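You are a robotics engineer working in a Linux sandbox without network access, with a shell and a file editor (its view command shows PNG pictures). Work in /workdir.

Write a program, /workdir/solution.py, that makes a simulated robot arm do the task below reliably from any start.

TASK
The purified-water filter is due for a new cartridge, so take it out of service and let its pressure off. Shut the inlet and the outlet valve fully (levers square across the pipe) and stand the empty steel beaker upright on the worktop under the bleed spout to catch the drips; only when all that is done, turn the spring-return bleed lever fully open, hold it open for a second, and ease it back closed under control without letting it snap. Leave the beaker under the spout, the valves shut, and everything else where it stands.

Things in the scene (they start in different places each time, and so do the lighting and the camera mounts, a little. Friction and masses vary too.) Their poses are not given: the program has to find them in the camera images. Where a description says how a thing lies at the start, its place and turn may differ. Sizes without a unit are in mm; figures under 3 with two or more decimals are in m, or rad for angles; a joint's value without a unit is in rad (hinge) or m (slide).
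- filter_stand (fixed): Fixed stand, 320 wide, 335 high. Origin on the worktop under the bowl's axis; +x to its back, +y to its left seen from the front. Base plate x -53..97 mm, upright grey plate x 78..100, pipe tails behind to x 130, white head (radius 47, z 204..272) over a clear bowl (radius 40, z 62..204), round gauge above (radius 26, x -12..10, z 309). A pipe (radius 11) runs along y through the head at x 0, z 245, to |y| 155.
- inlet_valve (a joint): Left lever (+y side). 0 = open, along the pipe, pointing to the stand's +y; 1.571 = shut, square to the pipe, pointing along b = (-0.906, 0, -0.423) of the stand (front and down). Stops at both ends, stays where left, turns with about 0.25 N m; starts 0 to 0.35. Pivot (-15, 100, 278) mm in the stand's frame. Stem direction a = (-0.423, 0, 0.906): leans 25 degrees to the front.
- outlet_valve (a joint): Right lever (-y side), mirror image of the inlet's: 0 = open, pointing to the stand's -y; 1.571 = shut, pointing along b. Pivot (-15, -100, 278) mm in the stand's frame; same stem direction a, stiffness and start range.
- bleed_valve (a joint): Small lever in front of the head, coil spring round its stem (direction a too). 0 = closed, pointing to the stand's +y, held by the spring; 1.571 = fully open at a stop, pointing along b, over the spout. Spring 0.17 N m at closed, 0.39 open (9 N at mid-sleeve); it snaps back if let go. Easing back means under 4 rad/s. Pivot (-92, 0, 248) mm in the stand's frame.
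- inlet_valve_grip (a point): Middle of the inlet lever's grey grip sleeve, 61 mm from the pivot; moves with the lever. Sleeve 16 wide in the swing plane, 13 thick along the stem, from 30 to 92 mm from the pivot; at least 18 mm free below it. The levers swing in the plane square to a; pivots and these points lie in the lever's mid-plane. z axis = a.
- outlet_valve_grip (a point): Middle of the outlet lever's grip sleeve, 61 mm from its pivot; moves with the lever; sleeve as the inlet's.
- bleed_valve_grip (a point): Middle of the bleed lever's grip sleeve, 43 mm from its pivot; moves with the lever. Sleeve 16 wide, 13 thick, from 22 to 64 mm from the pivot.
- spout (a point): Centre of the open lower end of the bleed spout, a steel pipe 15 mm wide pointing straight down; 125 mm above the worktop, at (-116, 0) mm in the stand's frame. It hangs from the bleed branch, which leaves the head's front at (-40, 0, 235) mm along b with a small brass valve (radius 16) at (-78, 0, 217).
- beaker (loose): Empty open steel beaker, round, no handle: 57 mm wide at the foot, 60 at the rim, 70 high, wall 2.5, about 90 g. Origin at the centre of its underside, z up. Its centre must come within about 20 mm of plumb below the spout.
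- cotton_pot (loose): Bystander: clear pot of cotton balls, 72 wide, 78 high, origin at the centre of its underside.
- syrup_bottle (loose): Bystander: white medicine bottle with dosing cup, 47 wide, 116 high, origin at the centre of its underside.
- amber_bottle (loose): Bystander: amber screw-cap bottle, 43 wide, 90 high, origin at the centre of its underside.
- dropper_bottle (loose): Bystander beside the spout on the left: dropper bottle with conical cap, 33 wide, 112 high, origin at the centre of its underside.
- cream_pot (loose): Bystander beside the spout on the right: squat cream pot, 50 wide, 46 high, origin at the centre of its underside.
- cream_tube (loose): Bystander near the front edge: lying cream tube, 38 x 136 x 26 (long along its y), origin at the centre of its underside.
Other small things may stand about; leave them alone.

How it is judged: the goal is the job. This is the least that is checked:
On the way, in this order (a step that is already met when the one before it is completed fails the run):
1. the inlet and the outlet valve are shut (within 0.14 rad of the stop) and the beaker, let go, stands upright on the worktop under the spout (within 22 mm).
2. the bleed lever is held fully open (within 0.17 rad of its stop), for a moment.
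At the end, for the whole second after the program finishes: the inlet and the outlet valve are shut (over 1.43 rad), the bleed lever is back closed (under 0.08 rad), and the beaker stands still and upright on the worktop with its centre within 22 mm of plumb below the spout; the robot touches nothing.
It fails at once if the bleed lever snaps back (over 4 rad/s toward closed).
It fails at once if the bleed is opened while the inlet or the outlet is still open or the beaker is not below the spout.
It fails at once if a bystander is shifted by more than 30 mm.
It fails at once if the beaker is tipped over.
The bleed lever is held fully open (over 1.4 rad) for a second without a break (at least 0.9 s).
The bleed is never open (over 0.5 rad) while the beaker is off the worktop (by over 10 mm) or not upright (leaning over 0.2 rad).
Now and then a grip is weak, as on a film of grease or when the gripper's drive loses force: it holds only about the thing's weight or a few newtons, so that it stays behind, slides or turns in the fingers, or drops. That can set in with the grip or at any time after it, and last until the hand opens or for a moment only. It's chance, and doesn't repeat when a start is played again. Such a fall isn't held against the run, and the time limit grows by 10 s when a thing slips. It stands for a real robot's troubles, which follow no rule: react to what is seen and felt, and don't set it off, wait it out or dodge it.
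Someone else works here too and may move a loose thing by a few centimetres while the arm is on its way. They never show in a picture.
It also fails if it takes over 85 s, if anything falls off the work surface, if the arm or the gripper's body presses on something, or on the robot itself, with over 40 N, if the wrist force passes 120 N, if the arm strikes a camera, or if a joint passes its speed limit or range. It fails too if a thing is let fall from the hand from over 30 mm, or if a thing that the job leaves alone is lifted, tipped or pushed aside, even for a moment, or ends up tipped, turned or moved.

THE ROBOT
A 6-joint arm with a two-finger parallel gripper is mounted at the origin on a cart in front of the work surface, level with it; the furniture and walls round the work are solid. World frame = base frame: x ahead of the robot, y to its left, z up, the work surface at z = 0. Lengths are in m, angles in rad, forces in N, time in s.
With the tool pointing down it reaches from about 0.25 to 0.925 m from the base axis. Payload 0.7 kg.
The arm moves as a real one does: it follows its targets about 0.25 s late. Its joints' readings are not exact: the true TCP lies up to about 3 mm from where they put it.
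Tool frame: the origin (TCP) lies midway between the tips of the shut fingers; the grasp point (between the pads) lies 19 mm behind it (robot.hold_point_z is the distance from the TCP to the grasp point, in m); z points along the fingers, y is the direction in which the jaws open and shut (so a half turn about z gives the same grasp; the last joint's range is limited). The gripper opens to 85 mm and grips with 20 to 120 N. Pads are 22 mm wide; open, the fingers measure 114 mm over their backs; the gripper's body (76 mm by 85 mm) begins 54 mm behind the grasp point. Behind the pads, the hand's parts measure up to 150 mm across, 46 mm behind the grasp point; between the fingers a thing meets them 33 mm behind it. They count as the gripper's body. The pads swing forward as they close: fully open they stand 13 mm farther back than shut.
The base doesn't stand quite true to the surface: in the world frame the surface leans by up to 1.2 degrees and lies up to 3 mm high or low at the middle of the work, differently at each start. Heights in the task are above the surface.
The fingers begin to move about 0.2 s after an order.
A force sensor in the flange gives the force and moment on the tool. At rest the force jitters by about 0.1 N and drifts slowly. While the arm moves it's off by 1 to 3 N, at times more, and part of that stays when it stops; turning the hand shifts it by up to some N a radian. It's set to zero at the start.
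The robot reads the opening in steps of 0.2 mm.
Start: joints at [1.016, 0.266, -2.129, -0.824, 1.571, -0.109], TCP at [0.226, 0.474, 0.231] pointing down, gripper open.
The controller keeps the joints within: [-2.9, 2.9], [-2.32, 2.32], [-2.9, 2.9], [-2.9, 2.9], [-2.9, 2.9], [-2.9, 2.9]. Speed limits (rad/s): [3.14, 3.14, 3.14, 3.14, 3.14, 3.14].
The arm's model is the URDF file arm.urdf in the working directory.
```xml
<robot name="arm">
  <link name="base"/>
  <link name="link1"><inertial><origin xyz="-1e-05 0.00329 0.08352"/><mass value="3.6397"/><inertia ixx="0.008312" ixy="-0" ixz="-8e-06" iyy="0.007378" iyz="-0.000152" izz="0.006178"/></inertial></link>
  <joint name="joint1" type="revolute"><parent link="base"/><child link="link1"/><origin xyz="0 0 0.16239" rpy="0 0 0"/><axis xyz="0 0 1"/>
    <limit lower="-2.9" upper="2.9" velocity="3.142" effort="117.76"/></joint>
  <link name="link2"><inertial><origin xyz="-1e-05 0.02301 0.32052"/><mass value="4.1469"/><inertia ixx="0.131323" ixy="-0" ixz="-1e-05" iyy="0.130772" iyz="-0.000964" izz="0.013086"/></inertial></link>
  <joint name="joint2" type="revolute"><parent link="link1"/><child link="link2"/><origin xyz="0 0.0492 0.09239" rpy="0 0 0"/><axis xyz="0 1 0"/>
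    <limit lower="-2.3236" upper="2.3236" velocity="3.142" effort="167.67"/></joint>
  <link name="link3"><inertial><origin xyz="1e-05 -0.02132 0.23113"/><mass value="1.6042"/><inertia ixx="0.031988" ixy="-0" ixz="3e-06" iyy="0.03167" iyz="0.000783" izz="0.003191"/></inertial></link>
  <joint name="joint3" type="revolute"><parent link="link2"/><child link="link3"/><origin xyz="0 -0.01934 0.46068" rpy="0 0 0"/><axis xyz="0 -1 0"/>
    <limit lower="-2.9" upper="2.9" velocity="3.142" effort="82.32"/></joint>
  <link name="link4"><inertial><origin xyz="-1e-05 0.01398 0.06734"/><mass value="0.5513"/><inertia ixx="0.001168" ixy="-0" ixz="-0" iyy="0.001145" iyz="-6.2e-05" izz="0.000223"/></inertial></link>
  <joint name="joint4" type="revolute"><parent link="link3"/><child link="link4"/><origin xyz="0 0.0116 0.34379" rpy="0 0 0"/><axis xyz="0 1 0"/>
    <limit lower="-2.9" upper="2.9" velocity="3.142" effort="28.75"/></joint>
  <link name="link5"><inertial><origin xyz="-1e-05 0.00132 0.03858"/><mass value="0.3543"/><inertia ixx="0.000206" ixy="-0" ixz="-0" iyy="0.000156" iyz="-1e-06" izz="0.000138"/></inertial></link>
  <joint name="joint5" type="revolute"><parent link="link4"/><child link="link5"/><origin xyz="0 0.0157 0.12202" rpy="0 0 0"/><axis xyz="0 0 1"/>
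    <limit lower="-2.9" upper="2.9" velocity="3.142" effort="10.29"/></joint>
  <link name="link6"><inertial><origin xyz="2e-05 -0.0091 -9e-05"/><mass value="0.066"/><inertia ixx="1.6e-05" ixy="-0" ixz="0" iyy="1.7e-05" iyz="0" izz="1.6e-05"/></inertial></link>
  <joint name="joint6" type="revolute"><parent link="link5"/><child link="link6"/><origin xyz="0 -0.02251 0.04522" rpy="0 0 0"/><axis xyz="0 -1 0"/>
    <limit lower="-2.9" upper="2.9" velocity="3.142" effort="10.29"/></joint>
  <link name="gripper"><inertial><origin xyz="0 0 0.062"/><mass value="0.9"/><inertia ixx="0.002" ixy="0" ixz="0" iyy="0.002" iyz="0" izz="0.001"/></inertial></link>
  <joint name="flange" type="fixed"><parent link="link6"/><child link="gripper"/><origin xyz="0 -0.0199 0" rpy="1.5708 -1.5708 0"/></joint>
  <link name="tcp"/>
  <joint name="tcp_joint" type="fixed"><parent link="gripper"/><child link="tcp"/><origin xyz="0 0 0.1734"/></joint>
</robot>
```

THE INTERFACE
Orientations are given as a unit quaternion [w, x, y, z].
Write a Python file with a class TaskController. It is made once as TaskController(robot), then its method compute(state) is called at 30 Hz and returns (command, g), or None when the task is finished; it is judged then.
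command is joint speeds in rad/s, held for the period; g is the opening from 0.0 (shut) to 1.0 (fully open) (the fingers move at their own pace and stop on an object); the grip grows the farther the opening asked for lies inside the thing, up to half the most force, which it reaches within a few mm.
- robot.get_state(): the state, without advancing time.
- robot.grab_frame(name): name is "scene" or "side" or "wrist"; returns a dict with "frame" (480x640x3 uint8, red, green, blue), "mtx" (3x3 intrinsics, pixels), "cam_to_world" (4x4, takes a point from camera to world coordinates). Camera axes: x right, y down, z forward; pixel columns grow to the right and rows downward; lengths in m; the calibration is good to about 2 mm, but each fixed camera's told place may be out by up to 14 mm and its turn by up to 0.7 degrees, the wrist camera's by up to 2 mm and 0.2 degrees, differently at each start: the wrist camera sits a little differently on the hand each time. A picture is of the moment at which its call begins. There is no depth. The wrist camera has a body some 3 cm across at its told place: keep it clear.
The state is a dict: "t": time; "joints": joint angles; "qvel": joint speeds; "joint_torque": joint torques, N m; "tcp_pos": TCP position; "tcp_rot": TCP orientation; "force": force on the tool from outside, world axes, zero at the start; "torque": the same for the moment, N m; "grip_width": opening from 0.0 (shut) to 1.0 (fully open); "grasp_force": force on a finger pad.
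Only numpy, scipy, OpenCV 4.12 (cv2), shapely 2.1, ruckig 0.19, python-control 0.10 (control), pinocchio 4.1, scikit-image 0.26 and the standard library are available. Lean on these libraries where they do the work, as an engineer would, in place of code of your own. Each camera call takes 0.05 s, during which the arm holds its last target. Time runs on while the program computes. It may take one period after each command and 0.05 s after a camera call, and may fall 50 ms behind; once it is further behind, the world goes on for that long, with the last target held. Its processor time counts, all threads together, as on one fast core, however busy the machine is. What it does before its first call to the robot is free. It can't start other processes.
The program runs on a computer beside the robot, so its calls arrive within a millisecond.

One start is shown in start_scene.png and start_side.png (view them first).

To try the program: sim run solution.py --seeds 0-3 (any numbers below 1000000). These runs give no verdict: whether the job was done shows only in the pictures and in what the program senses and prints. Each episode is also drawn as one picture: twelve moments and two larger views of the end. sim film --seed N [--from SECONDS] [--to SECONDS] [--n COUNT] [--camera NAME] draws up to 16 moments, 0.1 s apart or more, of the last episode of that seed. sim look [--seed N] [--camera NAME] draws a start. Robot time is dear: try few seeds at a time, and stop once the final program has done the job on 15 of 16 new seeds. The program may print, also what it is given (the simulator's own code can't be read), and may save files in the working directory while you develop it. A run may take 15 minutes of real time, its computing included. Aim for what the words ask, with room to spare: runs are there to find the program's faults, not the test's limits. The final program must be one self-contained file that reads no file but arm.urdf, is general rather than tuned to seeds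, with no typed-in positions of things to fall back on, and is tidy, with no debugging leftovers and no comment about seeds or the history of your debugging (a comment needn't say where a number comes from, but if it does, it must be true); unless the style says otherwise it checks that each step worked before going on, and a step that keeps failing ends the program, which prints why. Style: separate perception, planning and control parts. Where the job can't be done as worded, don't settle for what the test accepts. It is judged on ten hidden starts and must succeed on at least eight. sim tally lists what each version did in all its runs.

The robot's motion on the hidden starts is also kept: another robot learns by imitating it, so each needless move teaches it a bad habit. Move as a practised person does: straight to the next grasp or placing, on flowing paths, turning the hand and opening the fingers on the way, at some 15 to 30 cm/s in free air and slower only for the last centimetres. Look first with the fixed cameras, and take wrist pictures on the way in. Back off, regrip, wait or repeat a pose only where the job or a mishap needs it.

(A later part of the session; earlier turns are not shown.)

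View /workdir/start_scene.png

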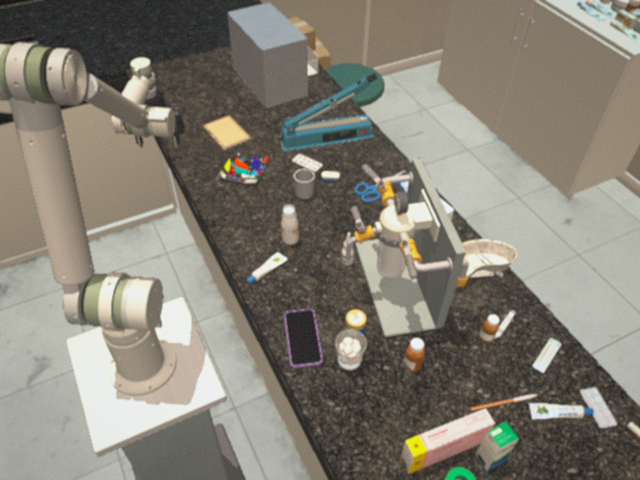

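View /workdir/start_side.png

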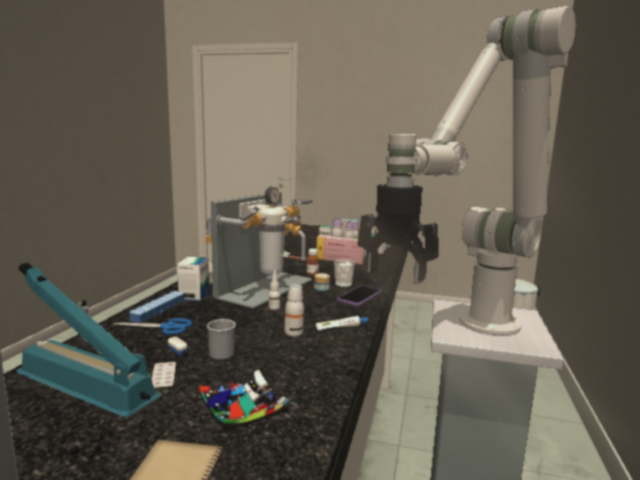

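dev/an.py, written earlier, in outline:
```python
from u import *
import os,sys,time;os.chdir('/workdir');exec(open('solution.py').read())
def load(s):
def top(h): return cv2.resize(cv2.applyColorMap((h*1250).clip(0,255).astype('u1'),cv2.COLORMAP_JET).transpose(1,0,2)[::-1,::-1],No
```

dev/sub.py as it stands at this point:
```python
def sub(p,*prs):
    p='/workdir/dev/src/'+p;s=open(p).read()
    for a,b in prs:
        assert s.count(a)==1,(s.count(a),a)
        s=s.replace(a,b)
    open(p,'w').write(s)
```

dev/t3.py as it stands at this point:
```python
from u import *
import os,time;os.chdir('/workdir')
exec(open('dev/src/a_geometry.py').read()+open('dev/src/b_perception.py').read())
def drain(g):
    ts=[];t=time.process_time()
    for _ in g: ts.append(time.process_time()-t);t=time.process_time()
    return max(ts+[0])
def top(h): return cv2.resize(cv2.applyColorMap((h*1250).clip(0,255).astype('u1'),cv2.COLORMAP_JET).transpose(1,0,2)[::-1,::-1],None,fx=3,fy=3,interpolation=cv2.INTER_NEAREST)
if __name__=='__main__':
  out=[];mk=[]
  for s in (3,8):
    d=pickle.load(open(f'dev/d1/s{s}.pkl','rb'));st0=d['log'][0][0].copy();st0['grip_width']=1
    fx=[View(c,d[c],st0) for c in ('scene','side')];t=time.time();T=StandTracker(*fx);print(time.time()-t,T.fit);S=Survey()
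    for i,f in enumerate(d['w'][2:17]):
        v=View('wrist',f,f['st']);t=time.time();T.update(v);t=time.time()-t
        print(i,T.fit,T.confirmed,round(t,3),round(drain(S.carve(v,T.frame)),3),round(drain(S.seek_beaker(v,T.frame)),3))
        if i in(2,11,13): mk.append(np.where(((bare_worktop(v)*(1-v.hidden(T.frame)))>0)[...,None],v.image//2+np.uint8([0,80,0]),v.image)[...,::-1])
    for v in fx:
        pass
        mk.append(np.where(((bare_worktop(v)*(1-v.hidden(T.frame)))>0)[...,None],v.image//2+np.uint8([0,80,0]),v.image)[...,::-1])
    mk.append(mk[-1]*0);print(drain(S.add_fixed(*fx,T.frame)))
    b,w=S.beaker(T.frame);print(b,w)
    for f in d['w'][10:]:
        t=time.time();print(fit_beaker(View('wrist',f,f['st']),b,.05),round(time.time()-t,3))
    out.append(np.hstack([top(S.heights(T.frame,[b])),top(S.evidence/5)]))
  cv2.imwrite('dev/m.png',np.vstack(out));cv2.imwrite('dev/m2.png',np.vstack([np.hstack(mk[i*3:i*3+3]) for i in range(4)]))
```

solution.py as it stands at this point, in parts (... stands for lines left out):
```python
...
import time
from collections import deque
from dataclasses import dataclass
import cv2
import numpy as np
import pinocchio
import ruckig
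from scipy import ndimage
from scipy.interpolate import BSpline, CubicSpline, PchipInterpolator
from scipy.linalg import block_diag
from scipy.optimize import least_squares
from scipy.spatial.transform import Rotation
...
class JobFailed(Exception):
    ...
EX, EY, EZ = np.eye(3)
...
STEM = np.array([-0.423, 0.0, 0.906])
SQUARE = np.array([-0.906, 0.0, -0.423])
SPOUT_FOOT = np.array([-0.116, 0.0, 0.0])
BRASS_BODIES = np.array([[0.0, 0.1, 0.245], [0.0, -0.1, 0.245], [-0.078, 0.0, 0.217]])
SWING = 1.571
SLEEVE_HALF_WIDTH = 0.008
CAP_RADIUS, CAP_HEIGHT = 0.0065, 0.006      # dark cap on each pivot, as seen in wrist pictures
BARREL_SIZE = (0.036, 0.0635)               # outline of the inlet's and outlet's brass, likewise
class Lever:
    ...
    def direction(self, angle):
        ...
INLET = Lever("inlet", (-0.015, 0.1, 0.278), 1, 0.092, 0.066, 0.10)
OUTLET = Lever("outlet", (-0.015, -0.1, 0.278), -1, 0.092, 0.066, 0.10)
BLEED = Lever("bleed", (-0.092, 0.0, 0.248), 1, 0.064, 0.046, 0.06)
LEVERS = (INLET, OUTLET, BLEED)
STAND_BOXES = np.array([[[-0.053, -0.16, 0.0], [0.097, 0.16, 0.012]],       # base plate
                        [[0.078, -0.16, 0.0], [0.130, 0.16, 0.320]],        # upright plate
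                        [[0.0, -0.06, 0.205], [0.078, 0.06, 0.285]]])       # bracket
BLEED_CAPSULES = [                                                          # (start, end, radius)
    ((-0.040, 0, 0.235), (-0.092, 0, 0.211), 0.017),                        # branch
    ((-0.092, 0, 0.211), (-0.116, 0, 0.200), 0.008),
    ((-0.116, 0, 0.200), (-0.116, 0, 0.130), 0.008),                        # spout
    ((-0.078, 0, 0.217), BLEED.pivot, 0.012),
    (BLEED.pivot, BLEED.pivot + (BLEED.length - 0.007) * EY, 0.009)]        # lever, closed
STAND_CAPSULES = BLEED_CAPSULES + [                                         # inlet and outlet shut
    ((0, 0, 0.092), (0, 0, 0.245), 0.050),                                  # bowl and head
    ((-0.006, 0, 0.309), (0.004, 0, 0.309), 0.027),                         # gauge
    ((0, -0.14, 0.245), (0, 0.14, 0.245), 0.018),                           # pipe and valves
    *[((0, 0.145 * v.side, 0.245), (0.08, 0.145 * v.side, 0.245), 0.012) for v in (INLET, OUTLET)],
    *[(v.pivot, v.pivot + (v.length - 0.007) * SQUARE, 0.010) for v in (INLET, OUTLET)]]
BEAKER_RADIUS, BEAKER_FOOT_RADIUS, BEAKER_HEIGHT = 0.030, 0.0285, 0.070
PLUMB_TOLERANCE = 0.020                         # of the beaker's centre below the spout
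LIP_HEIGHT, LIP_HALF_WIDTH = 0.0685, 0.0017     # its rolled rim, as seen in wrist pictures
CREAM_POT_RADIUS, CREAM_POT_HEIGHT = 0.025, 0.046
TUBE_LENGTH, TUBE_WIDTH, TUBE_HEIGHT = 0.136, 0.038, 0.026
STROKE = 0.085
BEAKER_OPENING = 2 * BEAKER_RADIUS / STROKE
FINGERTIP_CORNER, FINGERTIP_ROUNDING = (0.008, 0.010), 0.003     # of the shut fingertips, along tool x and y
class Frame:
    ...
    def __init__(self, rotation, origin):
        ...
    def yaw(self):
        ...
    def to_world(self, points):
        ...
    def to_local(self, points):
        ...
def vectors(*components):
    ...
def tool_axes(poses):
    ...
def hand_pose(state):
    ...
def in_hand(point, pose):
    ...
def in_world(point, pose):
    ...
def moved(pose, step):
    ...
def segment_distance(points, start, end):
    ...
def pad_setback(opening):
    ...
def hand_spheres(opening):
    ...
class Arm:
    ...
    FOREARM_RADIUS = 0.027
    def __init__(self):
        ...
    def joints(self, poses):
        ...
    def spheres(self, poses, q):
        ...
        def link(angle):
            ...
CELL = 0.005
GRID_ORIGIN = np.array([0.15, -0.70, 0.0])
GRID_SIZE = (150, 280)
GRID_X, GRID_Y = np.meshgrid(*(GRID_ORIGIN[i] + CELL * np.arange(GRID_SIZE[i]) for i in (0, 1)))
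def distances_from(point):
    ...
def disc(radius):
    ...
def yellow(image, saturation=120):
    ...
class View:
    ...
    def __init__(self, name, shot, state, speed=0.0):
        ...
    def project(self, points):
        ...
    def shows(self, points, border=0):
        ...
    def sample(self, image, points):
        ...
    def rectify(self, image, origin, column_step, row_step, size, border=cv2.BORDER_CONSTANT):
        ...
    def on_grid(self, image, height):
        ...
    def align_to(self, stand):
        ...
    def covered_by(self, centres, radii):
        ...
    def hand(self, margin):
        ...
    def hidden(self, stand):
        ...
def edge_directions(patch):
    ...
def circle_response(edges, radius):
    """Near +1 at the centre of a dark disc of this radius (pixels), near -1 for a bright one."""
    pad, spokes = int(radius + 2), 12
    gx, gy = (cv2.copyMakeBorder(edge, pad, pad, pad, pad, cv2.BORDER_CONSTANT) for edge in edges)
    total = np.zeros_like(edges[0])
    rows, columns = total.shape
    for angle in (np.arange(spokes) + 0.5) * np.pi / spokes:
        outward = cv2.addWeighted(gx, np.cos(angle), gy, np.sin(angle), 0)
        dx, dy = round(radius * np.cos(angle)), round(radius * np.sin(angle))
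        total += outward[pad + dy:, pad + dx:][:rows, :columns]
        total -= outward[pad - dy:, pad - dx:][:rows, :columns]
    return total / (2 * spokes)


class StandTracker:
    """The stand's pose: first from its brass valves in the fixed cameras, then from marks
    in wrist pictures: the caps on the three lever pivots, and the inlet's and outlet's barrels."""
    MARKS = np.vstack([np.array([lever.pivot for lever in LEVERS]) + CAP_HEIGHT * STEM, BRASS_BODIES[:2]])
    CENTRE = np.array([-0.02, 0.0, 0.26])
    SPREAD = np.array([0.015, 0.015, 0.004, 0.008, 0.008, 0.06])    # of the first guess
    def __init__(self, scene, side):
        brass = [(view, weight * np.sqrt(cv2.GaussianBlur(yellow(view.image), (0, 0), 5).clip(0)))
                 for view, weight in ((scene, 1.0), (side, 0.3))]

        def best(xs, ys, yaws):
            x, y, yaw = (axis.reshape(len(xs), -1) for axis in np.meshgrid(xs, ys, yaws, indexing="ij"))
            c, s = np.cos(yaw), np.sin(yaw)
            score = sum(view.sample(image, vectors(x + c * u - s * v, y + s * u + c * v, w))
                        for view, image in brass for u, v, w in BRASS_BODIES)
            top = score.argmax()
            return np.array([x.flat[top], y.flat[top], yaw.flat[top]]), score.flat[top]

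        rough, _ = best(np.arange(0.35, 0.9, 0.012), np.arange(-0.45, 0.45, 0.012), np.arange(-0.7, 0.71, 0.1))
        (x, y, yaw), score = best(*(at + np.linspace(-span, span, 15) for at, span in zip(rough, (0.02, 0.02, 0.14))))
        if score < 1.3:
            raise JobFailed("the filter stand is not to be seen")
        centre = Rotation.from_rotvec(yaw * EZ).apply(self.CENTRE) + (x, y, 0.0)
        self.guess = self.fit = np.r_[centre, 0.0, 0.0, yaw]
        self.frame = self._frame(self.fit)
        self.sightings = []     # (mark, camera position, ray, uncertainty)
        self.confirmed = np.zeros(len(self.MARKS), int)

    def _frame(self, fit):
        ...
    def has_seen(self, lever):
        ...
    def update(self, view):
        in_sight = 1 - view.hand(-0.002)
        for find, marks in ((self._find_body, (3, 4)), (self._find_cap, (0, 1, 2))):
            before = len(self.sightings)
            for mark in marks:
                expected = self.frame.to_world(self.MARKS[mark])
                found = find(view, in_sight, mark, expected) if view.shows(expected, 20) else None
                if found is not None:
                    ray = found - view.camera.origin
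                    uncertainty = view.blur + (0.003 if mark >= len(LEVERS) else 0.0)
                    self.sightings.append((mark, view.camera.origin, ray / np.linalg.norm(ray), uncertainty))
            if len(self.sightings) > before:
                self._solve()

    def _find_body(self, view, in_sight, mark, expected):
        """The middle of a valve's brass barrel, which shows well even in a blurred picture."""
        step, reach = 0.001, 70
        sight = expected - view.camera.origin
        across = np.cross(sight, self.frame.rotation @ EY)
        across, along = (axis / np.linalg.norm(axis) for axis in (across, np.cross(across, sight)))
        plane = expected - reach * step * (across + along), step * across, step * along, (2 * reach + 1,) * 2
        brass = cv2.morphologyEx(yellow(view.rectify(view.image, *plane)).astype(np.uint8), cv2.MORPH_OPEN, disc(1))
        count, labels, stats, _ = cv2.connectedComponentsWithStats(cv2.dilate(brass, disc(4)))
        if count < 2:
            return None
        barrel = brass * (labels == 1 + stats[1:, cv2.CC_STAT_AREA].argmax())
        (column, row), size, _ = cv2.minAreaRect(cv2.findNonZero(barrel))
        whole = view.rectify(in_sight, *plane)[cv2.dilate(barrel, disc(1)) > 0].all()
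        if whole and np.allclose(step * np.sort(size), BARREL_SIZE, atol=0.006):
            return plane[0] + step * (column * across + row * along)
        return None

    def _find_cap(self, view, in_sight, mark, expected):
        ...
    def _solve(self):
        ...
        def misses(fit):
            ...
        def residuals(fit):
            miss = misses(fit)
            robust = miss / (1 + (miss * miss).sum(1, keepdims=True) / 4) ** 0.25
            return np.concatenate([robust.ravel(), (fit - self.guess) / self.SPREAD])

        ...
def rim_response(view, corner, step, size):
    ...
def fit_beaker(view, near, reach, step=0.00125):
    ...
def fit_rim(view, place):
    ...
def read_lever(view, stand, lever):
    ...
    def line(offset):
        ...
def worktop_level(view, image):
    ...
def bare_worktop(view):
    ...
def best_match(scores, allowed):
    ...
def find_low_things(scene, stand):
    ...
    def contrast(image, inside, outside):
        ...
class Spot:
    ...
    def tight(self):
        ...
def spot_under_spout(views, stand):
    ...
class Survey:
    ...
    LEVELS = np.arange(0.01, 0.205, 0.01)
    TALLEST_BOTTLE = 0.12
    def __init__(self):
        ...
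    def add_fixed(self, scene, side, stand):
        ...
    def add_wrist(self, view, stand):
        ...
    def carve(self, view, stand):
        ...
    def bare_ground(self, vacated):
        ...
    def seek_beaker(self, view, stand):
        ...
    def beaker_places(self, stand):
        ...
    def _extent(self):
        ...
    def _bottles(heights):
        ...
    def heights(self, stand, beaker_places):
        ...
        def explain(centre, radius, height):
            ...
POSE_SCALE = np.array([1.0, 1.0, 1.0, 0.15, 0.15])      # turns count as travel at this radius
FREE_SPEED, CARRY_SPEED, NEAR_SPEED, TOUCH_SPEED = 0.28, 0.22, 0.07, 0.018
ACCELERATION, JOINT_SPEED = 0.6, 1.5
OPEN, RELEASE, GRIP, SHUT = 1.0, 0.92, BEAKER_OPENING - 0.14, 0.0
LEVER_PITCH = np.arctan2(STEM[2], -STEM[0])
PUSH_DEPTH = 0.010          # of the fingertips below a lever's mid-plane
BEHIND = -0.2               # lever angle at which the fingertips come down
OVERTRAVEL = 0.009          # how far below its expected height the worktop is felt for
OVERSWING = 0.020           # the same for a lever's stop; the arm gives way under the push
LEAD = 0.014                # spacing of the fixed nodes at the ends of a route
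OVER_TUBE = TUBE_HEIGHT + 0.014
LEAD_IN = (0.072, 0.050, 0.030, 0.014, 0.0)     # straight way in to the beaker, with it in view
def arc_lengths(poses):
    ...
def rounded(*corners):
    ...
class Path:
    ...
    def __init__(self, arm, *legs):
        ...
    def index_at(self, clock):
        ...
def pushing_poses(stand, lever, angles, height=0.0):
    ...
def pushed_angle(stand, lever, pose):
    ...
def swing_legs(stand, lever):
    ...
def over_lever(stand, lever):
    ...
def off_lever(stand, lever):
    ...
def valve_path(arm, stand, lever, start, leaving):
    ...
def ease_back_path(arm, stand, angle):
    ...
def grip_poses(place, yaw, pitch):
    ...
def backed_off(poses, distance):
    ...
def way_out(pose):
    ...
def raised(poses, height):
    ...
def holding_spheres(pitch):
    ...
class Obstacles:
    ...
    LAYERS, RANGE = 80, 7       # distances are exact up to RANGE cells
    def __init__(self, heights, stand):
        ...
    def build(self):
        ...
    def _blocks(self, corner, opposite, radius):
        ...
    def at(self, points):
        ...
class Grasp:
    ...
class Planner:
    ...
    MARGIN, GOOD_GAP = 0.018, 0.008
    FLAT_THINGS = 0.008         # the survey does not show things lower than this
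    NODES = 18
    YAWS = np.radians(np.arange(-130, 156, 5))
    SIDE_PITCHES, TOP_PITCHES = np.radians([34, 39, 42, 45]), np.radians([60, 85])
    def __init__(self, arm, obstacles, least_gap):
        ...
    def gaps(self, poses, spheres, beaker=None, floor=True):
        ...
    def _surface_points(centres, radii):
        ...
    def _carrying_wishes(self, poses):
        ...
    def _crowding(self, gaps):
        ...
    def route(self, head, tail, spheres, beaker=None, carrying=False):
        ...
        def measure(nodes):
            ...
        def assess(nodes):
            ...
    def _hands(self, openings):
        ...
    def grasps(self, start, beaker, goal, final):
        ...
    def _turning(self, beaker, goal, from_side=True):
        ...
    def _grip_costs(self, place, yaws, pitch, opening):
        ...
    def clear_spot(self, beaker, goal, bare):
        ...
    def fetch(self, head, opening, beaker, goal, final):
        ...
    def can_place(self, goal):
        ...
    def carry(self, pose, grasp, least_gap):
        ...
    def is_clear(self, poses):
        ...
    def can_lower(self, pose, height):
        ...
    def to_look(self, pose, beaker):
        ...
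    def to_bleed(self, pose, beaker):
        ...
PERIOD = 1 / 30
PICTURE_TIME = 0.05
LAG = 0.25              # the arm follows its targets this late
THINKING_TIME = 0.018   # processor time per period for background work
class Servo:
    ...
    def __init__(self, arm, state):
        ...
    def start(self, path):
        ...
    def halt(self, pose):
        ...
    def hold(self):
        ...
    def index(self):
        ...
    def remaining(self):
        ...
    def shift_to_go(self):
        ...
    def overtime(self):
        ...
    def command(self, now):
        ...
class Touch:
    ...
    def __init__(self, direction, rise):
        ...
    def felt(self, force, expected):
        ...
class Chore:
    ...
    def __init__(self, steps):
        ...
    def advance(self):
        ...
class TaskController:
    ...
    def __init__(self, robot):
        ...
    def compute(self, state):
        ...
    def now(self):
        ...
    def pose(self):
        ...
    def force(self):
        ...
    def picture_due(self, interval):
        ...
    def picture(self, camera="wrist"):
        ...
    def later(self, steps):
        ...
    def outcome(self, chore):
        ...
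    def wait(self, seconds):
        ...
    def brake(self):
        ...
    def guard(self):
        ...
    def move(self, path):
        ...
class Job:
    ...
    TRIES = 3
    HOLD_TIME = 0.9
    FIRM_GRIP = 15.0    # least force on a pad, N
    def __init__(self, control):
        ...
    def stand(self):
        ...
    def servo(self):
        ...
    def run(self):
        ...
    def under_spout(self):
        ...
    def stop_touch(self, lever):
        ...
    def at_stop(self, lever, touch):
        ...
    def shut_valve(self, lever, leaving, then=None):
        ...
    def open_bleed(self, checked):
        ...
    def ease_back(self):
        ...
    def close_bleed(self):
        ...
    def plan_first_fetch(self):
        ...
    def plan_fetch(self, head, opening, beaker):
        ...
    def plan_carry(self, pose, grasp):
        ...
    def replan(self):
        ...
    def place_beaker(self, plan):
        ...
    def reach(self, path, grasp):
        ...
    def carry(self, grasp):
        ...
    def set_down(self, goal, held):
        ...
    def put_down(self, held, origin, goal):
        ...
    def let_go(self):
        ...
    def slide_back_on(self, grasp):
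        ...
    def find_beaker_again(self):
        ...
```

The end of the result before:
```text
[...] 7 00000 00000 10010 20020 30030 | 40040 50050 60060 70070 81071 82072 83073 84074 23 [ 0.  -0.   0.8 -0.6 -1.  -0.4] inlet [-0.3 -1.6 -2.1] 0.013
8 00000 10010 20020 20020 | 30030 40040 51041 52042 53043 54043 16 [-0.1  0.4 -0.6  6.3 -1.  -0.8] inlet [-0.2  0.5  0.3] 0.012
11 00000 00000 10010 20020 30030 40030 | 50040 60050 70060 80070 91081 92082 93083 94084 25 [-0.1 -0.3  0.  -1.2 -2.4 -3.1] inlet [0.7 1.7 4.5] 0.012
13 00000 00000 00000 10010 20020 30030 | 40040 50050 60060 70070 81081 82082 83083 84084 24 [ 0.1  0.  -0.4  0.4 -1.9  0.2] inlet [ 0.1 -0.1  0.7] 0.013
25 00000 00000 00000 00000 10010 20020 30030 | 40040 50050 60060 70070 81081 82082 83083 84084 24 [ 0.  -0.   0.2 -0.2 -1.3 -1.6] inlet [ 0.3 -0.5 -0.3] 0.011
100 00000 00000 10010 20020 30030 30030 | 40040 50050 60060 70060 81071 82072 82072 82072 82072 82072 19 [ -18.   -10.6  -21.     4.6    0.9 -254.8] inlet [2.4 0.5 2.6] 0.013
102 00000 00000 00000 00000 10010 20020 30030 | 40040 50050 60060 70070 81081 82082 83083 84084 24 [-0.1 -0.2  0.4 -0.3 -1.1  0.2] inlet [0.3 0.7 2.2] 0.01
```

```bash
cd /workdir/dev; cat > t27.py <<'E'
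from an import *
np.set_printoptions(suppress=True,linewidth=200)
for s in sys.argv[1:]:
    d=load(s);fr=[f for f in d['fr'] if f[3] in('','shut_valve')];T=np.array([l['st']['t'] for l in d['log']]);sp=np.linalg.norm(np.gradient(np.array([l['st']['tcp_pos'] for l in d['log']]),T,axis=0),axis=1)
    V=[View(n,f,st,np.interp(st['t'],T,sp)) for n,f,st,ph in fr[:21]];tr=StandTracker(*V[:2])
    for v in V[2:]: tr.update(v)
    S=tr.frame;r=[]
    for v in V[2:]:
        xs=np.arange(-.068,-.038,.0005);pts=S.to_world(vectors(xs[None],np.linspace(-.15,.15,60)[:,None],.005))
        ok=v.shows(pts).all(1)&(v.sample(v.hand(.002),pts).max(1)==0)
        if ok.sum()<15: continue
        g=ndimage.gaussian_filter1d(v.sample(v.log_grey,pts)[ok],2,axis=1,order=1);m=np.median(g,0)
        r.append(f'{1000*(xs[m.argmax()]+.053):.1f}({m.max():.2f},{S.to_local(v.camera.origin)[0]:.2f})')
    print(s,(tr.fit[3:5]*1000).round(),' '.join(r))
E
python3 t27.py 0 1 2 3 4 5 6 7 8 11 13 25 100 102
```

```text
0 [ 1. -1.] 3.0(0.14,-0.12) 2.5(0.13,-0.10) 2.0(0.12,-0.07) 1.5(0.12,-0.04) 1.0(0.10,-0.01) -5.0(0.01,0.02) 2.0(0.10,-0.06) 1.5(0.11,-0.07) 1.0(0.11,-0.06) 0.5(0.11,-0.05) -11.0(0.02,-0.02) -2.5(0.01,0.01)
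1 [-2. -0.] -1.0(0.07,-0.24) -1.5(0.07,-0.17) -2.0(0.07,-0.13) -2.5(0.08,-0.08) -3.5(0.08,-0.01) -3.0(0.09,-0.05) -3.0(0.08,-0.06) -3.0(0.08,-0.07) -3.0(0.08,-0.06) -3.0(0.10,-0.05) -3.5(0.12,-0.04) -4.0(0.02,-0.01) -5.5(0.01,0.01)
2 [ 1. -1.] 5.5(0.12,-0.25) 4.0(0.13,-0.18) 3.0(0.13,-0.14) 2.5(0.12,-0.10) 2.0(0.12,-0.06) 0.0(0.03,-0.00) 1.0(0.10,-0.07) 1.5(0.12,-0.07) 1.5(0.14,-0.06) 1.0(0.15,-0.04) -13.5(0.01,-0.02) -5.5(0.01,0.01)
3 [ 0. -2.] 7.5(0.15,-0.20) 7.0(0.13,-0.16) 7.0(0.10,-0.12) 6.5(0.10,-0.08) 5.5(0.05,-0.01) 6.0(0.11,-0.05) 6.0(0.09,-0.06) 6.0(0.10,-0.07) 6.0(0.10,-0.06) 5.5(0.11,-0.05) 5.0(0.10,-0.04) -10.0(0.01,-0.01) -11.5(0.02,0.01)
4 [-1. -1.] 1.0(0.12,-0.31) 1.0(0.13,-0.24) 0.5(0.14,-0.19) 0.0(0.12,-0.14) -0.5(0.12,-0.10) -1.5(0.11,-0.02) -1.0(0.11,-0.05) -1.0(0.11,-0.06) -1.0(0.11,-0.07) -1.0(0.11,-0.06) -1.5(0.13,-0.05) -1.5(0.13,-0.04) -13.5(0.00,-0.01) -12.5(0.01,0.01)
5 [ 1. -1.] 2.5(0.12,-0.13) 2.0(0.11,-0.11) 2.0(0.12,-0.08) 1.5(0.13,-0.05) 1.0(0.12,-0.02) 0.0(0.01,0.00) 1.5(0.10,-0.06) 1.5(0.10,-0.07) 1.0(0.13,-0.06) 0.5(0.13,-0.05) -1.5(0.03,-0.02) 0.5(0.02,0.00)
6 [-0. -0.] -1.5(0.12,-0.10) -2.0(0.12,-0.07) -2.5(0.12,-0.05) -3.0(0.13,-0.02) -3.0(0.12,-0.05) -3.0(0.12,-0.06) -3.0(0.11,-0.07) -3.5(0.12,-0.06) -4.0(0.13,-0.05) -4.5(0.11,-0.03) -7.0(0.01,-0.01) -7.0(0.01,0.01)
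7 [ 2. -1.] 5.0(0.18,-0.21) 4.5(0.15,-0.15) 4.0(0.14,-0.11) 3.5(0.14,-0.07) 2.5(0.13,-0.04) 10.0(0.01,0.01) 3.5(0.14,-0.05) 3.0(0.13,-0.06) 3.0(0.13,-0.07) 3.0(0.12,-0.06) 2.5(0.15,-0.05) 2.5(0.10,-0.04) -9.5(0.01,-0.01) -1.0(0.01,0.01)
8 [-2. -0.] 0.5(0.12,-0.10) 0.0(0.12,-0.06) -1.0(0.12,-0.02) -3.0(0.00,0.01) 12.0(0.00,0.02) -1.0(0.11,-0.06) -0.5(0.11,-0.07) -0.5(0.13,-0.06) -1.0(0.11,-0.04) -13.0(0.00,-0.01) 14.0(0.01,0.02)
11 [-5. -2.] 5.5(0.09,-0.15) 4.0(0.09,-0.12) 3.5(0.09,-0.09) 3.0(0.09,-0.06) 1.5(0.08,-0.01) 0.0(0.01,0.02) 1.5(0.12,-0.05) 1.5(0.11,-0.05) 1.5(0.11,-0.07) 2.0(0.12,-0.06) 2.0(0.13,-0.05) 1.5(0.12,-0.04) -1.0(0.01,-0.01)
13 [ 0. -1.] 1.5(0.13,-0.17) 0.5(0.12,-0.14) 0.0(0.12,-0.10) -0.5(0.12,-0.07) -1.5(0.12,-0.03) 5.0(0.01,0.01) -1.5(0.11,-0.05) -1.5(0.11,-0.05) -1.5(0.10,-0.07) -1.5(0.10,-0.06) -1.5(0.11,-0.05) -2.0(0.10,-0.04) -4.0(0.01,-0.01)
25 [-2. -1.] -1.0(0.11,-0.20) -1.0(0.12,-0.15) -1.5(0.13,-0.11) -2.0(0.13,-0.08) -2.5(0.14,-0.04) -2.5(0.01,0.00) -2.5(0.14,-0.05) -2.5(0.13,-0.05) -2.5(0.13,-0.07) -3.0(0.14,-0.06) -3.5(0.15,-0.05) -4.0(0.13,-0.04) -5.0(0.01,-0.01) -3.5(0.01,0.01)
100 [-5. -1.] 0.0(0.06,-0.16) -0.5(0.05,-0.12) -1.5(0.06,-0.09) -1.5(0.06,-0.06) -2.5(0.06,-0.02) -5.0(0.03,0.00) -3.5(0.10,-0.05) -4.0(0.10,-0.05) -3.0(0.07,-0.07) -2.5(0.05,-0.06) -2.0(0.06,-0.04) 0.5(0.02,-0.02) 4.5(0.00,0.01) -12.5(0.00,0.03)
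102 [ 0. -1.] 3.0(0.12,-0.22) 2.5(0.12,-0.17) 2.0(0.12,-0.13) 1.5(0.13,-0.09) 1.0(0.13,-0.05) -12.0(0.01,0.00) 0.5(0.12,-0.05) 1.0(0.12,-0.06) 1.0(0.12,-0.07) 1.0(0.13,-0.06) 0.5(0.15,-0.05) 0.0(0.14,-0.04) -1.5(0.01,-0.01) 3.0(0.01,0.01)
```

```bash
cd /workdir/dev; python3 - <<'E'
from sub import sub
sub('b_perception.py',
('''the caps on the three lever pivots, and the inlet's and outlet's barrels."""''','''the caps on the three lever pivots, the inlet's and outlet's barrels, and,
    for the stand's lean, the front edge of its base plate."""
    EDGE_X, EDGE_Z = STAND_BOXES[0, 0, 0], STAND_BOXES[0, 1, 2]'''),
('''        self.confirmed = np.zeros(len(self.MARKS), int)
''','''        self.edges = []         # (point seen on the plate's edge, uncertainty)
        self.confirmed = np.zeros(len(self.MARKS), int)
'''),
('''        in_sight = 1 - view.hand(-0.002)
        for find''','''        in_sight = 1 - view.hand(-0.002)
        if self.confirmed[:2].all() or self.confirmed[3:].all():
            self._find_edge(view, in_sight)
        for find'''),
('''    def _find_body(self''','''    def _find_edge(self, view, in_sight):
        offsets = np.arange(-0.012, 0.012, 0.0005)
        points = self.frame.to_world(vectors(self.EDGE_X + offsets, np.linspace(-0.15, 0.15, 60)[:, None], self.EDGE_Z))
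        clear = view.sample(in_sight, points).all(1)
        if clear.sum() >= 15 and self.frame.to_local(view.camera.origin)[0] < self.EDGE_X + 0.025:
            slopes = ndimage.gaussian_filter1d(view.sample(view.log_grey, points)[clear], 2, axis=1, order=1)
            rise = np.median(slopes, axis=0)
            if rise.max() > 0.05:
                self.edges.append((points[clear, rise.argmax()].mean(0), view.blur))

    def _find_body(self'''),
('''            miss = misses(fit)
            robust = miss / (1 + (miss * miss).sum(1, keepdims=True) / 4) ** 0.25
''','''            frame = self._frame(fit)
            off_edge = [(frame.to_local(point)[0] - self.EDGE_X) / blur * EX for point, blur in self.edges]
            miss = np.vstack([misses(fit), *off_edge])
            robust = miss / (1 + (miss * miss).sum(1, keepdims=True) / 4) ** 0.25
'''),
('''        if self.confirmed[:2].all() or self.confirmed[3:].all():
''','''        if self.has_seen(INLET):
'''))
E
cd ..; cat dev/src/[a-e]_*.py > solution.py; cd dev; sed -i 's/,\.005))/,.012))/' t27.py; python3 t27.py 0 1 2 3 4 5 6 7 8 11 13 25 100 102 | cut -c1-170; python3 t26.py 0 1 2 3 4 5 6 7 8 11 13 25 100 102 | sed 's/ .*|//'
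```

```text
0 [1. 3.] 3.0(0.14,-0.12) 3.0(0.13,-0.10) 3.0(0.12,-0.07) 3.0(0.11,-0.04) 3.0(0.11,-0.01) -1.0(0.02,0.02) 3.0(0.09,-0.06) 2.5(0.11,-0.07) 2.0(0.10,-0.06) 2.0(0.11,-0.05) 
1 [-1.  6.] -2.5(0.07,-0.25) -2.0(0.07,-0.17) -1.5(0.06,-0.13) -1.0(0.08,-0.08) -1.0(0.08,-0.01) -1.5(0.08,-0.06) -1.5(0.08,-0.06) -1.0(0.08,-0.07) -1.5(0.08,-0.06) -1.0(
2 [ 1. -6.] 1.0(0.11,-0.25) 0.5(0.14,-0.18) 0.5(0.14,-0.14) 0.5(0.12,-0.10) 0.5(0.12,-0.06) -1.5(0.02,-0.00) -0.5(0.11,-0.07) 0.0(0.11,-0.07) 0.0(0.15,-0.06) 0.0(0.15,-0.
3 [ -0. -16.] 1.5(0.15,-0.20) 1.5(0.13,-0.16) 2.0(0.11,-0.12) 2.0(0.10,-0.08) 2.0(0.09,-0.01) 1.5(0.10,-0.05) 1.5(0.10,-0.06) 1.5(0.10,-0.07) 1.5(0.11,-0.06) 1.5(0.12,-0.
4 [-1.  3.] -2.5(0.12,-0.31) -1.0(0.12,-0.24) -0.5(0.13,-0.19) 0.0(0.12,-0.14) 0.0(0.13,-0.10) 0.0(0.11,-0.02) 0.0(0.11,-0.06) 0.0(0.10,-0.06) 0.0(0.12,-0.07) 0.0(0.10,-0
5 [ 1. -4.] 1.0(0.12,-0.13) 0.5(0.11,-0.11) 0.5(0.11,-0.08) 0.5(0.13,-0.05) 0.5(0.12,-0.02) 12.0(0.01,0.01) 0.5(0.10,-0.06) 0.0(0.10,-0.07) 0.0(0.14,-0.05) 0.0(0.14,-0.05
6 [-0.  4.] -0.5(0.12,-0.10) -1.0(0.12,-0.08) -1.0(0.12,-0.05) -1.0(0.13,-0.02) -1.0(0.11,-0.05) -1.0(0.11,-0.06) -1.5(0.10,-0.07) -2.0(0.11,-0.06) -2.5(0.12,-0.05) -3.0(
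7 [ 2. -8.] 1.5(0.18,-0.21) 1.5(0.15,-0.15) 1.5(0.15,-0.11) 1.5(0.14,-0.07) 1.0(0.14,-0.03) 9.0(0.02,0.01) 1.5(0.14,-0.05) 1.5(0.14,-0.06) 1.0(0.13,-0.07) 1.5(0.12,-0.06)
8 [-2.  3.] 0.5(0.12,-0.10) 1.0(0.11,-0.06) 0.5(0.12,-0.02) 0.0(0.00,0.01) -9.0(0.00,0.02) 0.0(0.11,-0.07) 0.5(0.12,-0.07) 0.5(0.12,-0.06) 0.0(0.12,-0.04) -12.0(0.00,-0.0
11 [-5. -4.] 3.0(0.09,-0.15) 2.5(0.09,-0.12) 2.0(0.09,-0.09) 2.0(0.09,-0.06) 1.5(0.08,-0.01) -2.0(0.01,0.02) 1.0(0.12,-0.05) 0.5(0.11,-0.05) 0.5(0.12,-0.07) 1.0(0.12,-0.0
13 [-0.  1.] 0.0(0.13,-0.17) 0.0(0.13,-0.14) -0.5(0.12,-0.10) -0.5(0.12,-0.07) -0.5(0.12,-0.03) -1.0(0.01,0.01) -1.0(0.11,-0.05) -1.0(0.11,-0.05) -1.0(0.10,-0.07) -1.0(0.
25 [-2.  7.] -1.0(0.11,-0.20) -0.5(0.12,-0.15) -0.5(0.12,-0.11) 0.0(0.13,-0.08) 0.0(0.14,-0.04) 0.5(0.01,0.00) 0.0(0.13,-0.05) 0.0(0.13,-0.06) -0.5(0.13,-0.07) -0.5(0.14,
100 [-5. -1.] -1.5(0.07,-0.16) -1.5(0.05,-0.12) -1.5(0.06,-0.09) -2.0(0.06,-0.06) -2.0(0.06,-0.02) -3.0(0.03,0.00) -3.5(0.10,-0.05) -4.0(0.10,-0.05) -3.5(0.07,-0.07) -2.5
102 [ 0. -3.] 0.0(0.11,-0.22) 0.0(0.12,-0.17) 0.0(0.12,-0.13) 0.0(0.12,-0.09) 0.0(0.13,-0.05) -1.5(0.02,0.00) 0.0(0.12,-0.05) 0.0(0.12,-0.06) 0.0(0.12,-0.07) 0.0(0.13,-0.
0 40030 50040 60050 71051 72052 73053 18 [-0.3 -0.  -0.5 -1.2  4.5 -3.4] inlet [-0.  -0.5 -1.1] 0.013
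1 40040 50050 60060 70070 81081 82082 83083 84083 23 [-0.3 -0.   0.1 -0.7  5.2 -1.5] inlet [0.4 0.2 0.8] 0.014
2 40040 50050 61061 62062 63063 64063 19 [ 0.6 -0.2 -0.4 -1.9 -7.5  0.8] inlet [0.1 0.6 1.2] 0.014
3 30030 40040 50050 60060 71071 72072 73073 74074 22 [  0.5  -0.2   0.2  -0.9 -14.7   1.8] inlet [-0.2 -0.5 -0. ] 0.014
4 40040 50050 60060 70070 81081 82082 83083 84083 23 [-0.1  0.  -0.   0.3  3.2 -3.1] inlet [-0.1  0.2  0.6] 0.014
5 40040 50050 60060 71071 72072 73073 20 [ 0.3  0.   0.9 -3.9 -2.2 -0. ] inlet [0.  0.7 1.3] 0.013
6 30030 40040 50050 60060 71071 72072 73073 74074 22 [-0.3 -0.   0.2  0.   3.7 -1.1] inlet [ 0.2 -0.8 -1.8] 0.012
7 40040 50050 60060 70070 81071 82072 83073 84074 23 [ 0.2 -0.1  0.6 -0.6 -7.1  0.4] inlet [-0.3 -1.5 -2. ] 0.013
8 30030 40040 51041 52042 53043 54043 16 [-0.3  0.4 -0.6  6.5  2.5 -0.5] inlet [-0.1  0.5  0.3] 0.013
11 50040 60050 70060 80070 91081 92082 93083 94084 25 [ 0.2 -0.3 -0.1 -1.3 -4.6 -1.7] inlet [0.6 1.7 4.7] 0.014
13 40040 50050 60060 70070 81081 82082 83083 84084 24 [ 0.   0.  -0.3  0.4 -0.1  0.2] inlet [ 0.2 -0.2  0.6] 0.014
25 40040 50050 60060 70070 81081 82082 83083 84084 24 [-0.3 -0.   0.5 -0.1  6.8 -2.4] inlet [ 0.2 -0.2 -0.5] 0.019
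100 40040 50050 60060 70060 81071 82072 82072 82072 82072 82072 19 [ -18.   -10.6  -21.     4.6    0.9 -254.8] inlet [2.4 0.5 2.6] 0.014
102 40040 50050 60060 70070 81081 82082 83083 84084 24 [ 0.1 -0.2  0.2 -0.2 -3.6  0.1] inlet [0.4 0.7 2.4] 0.014
```

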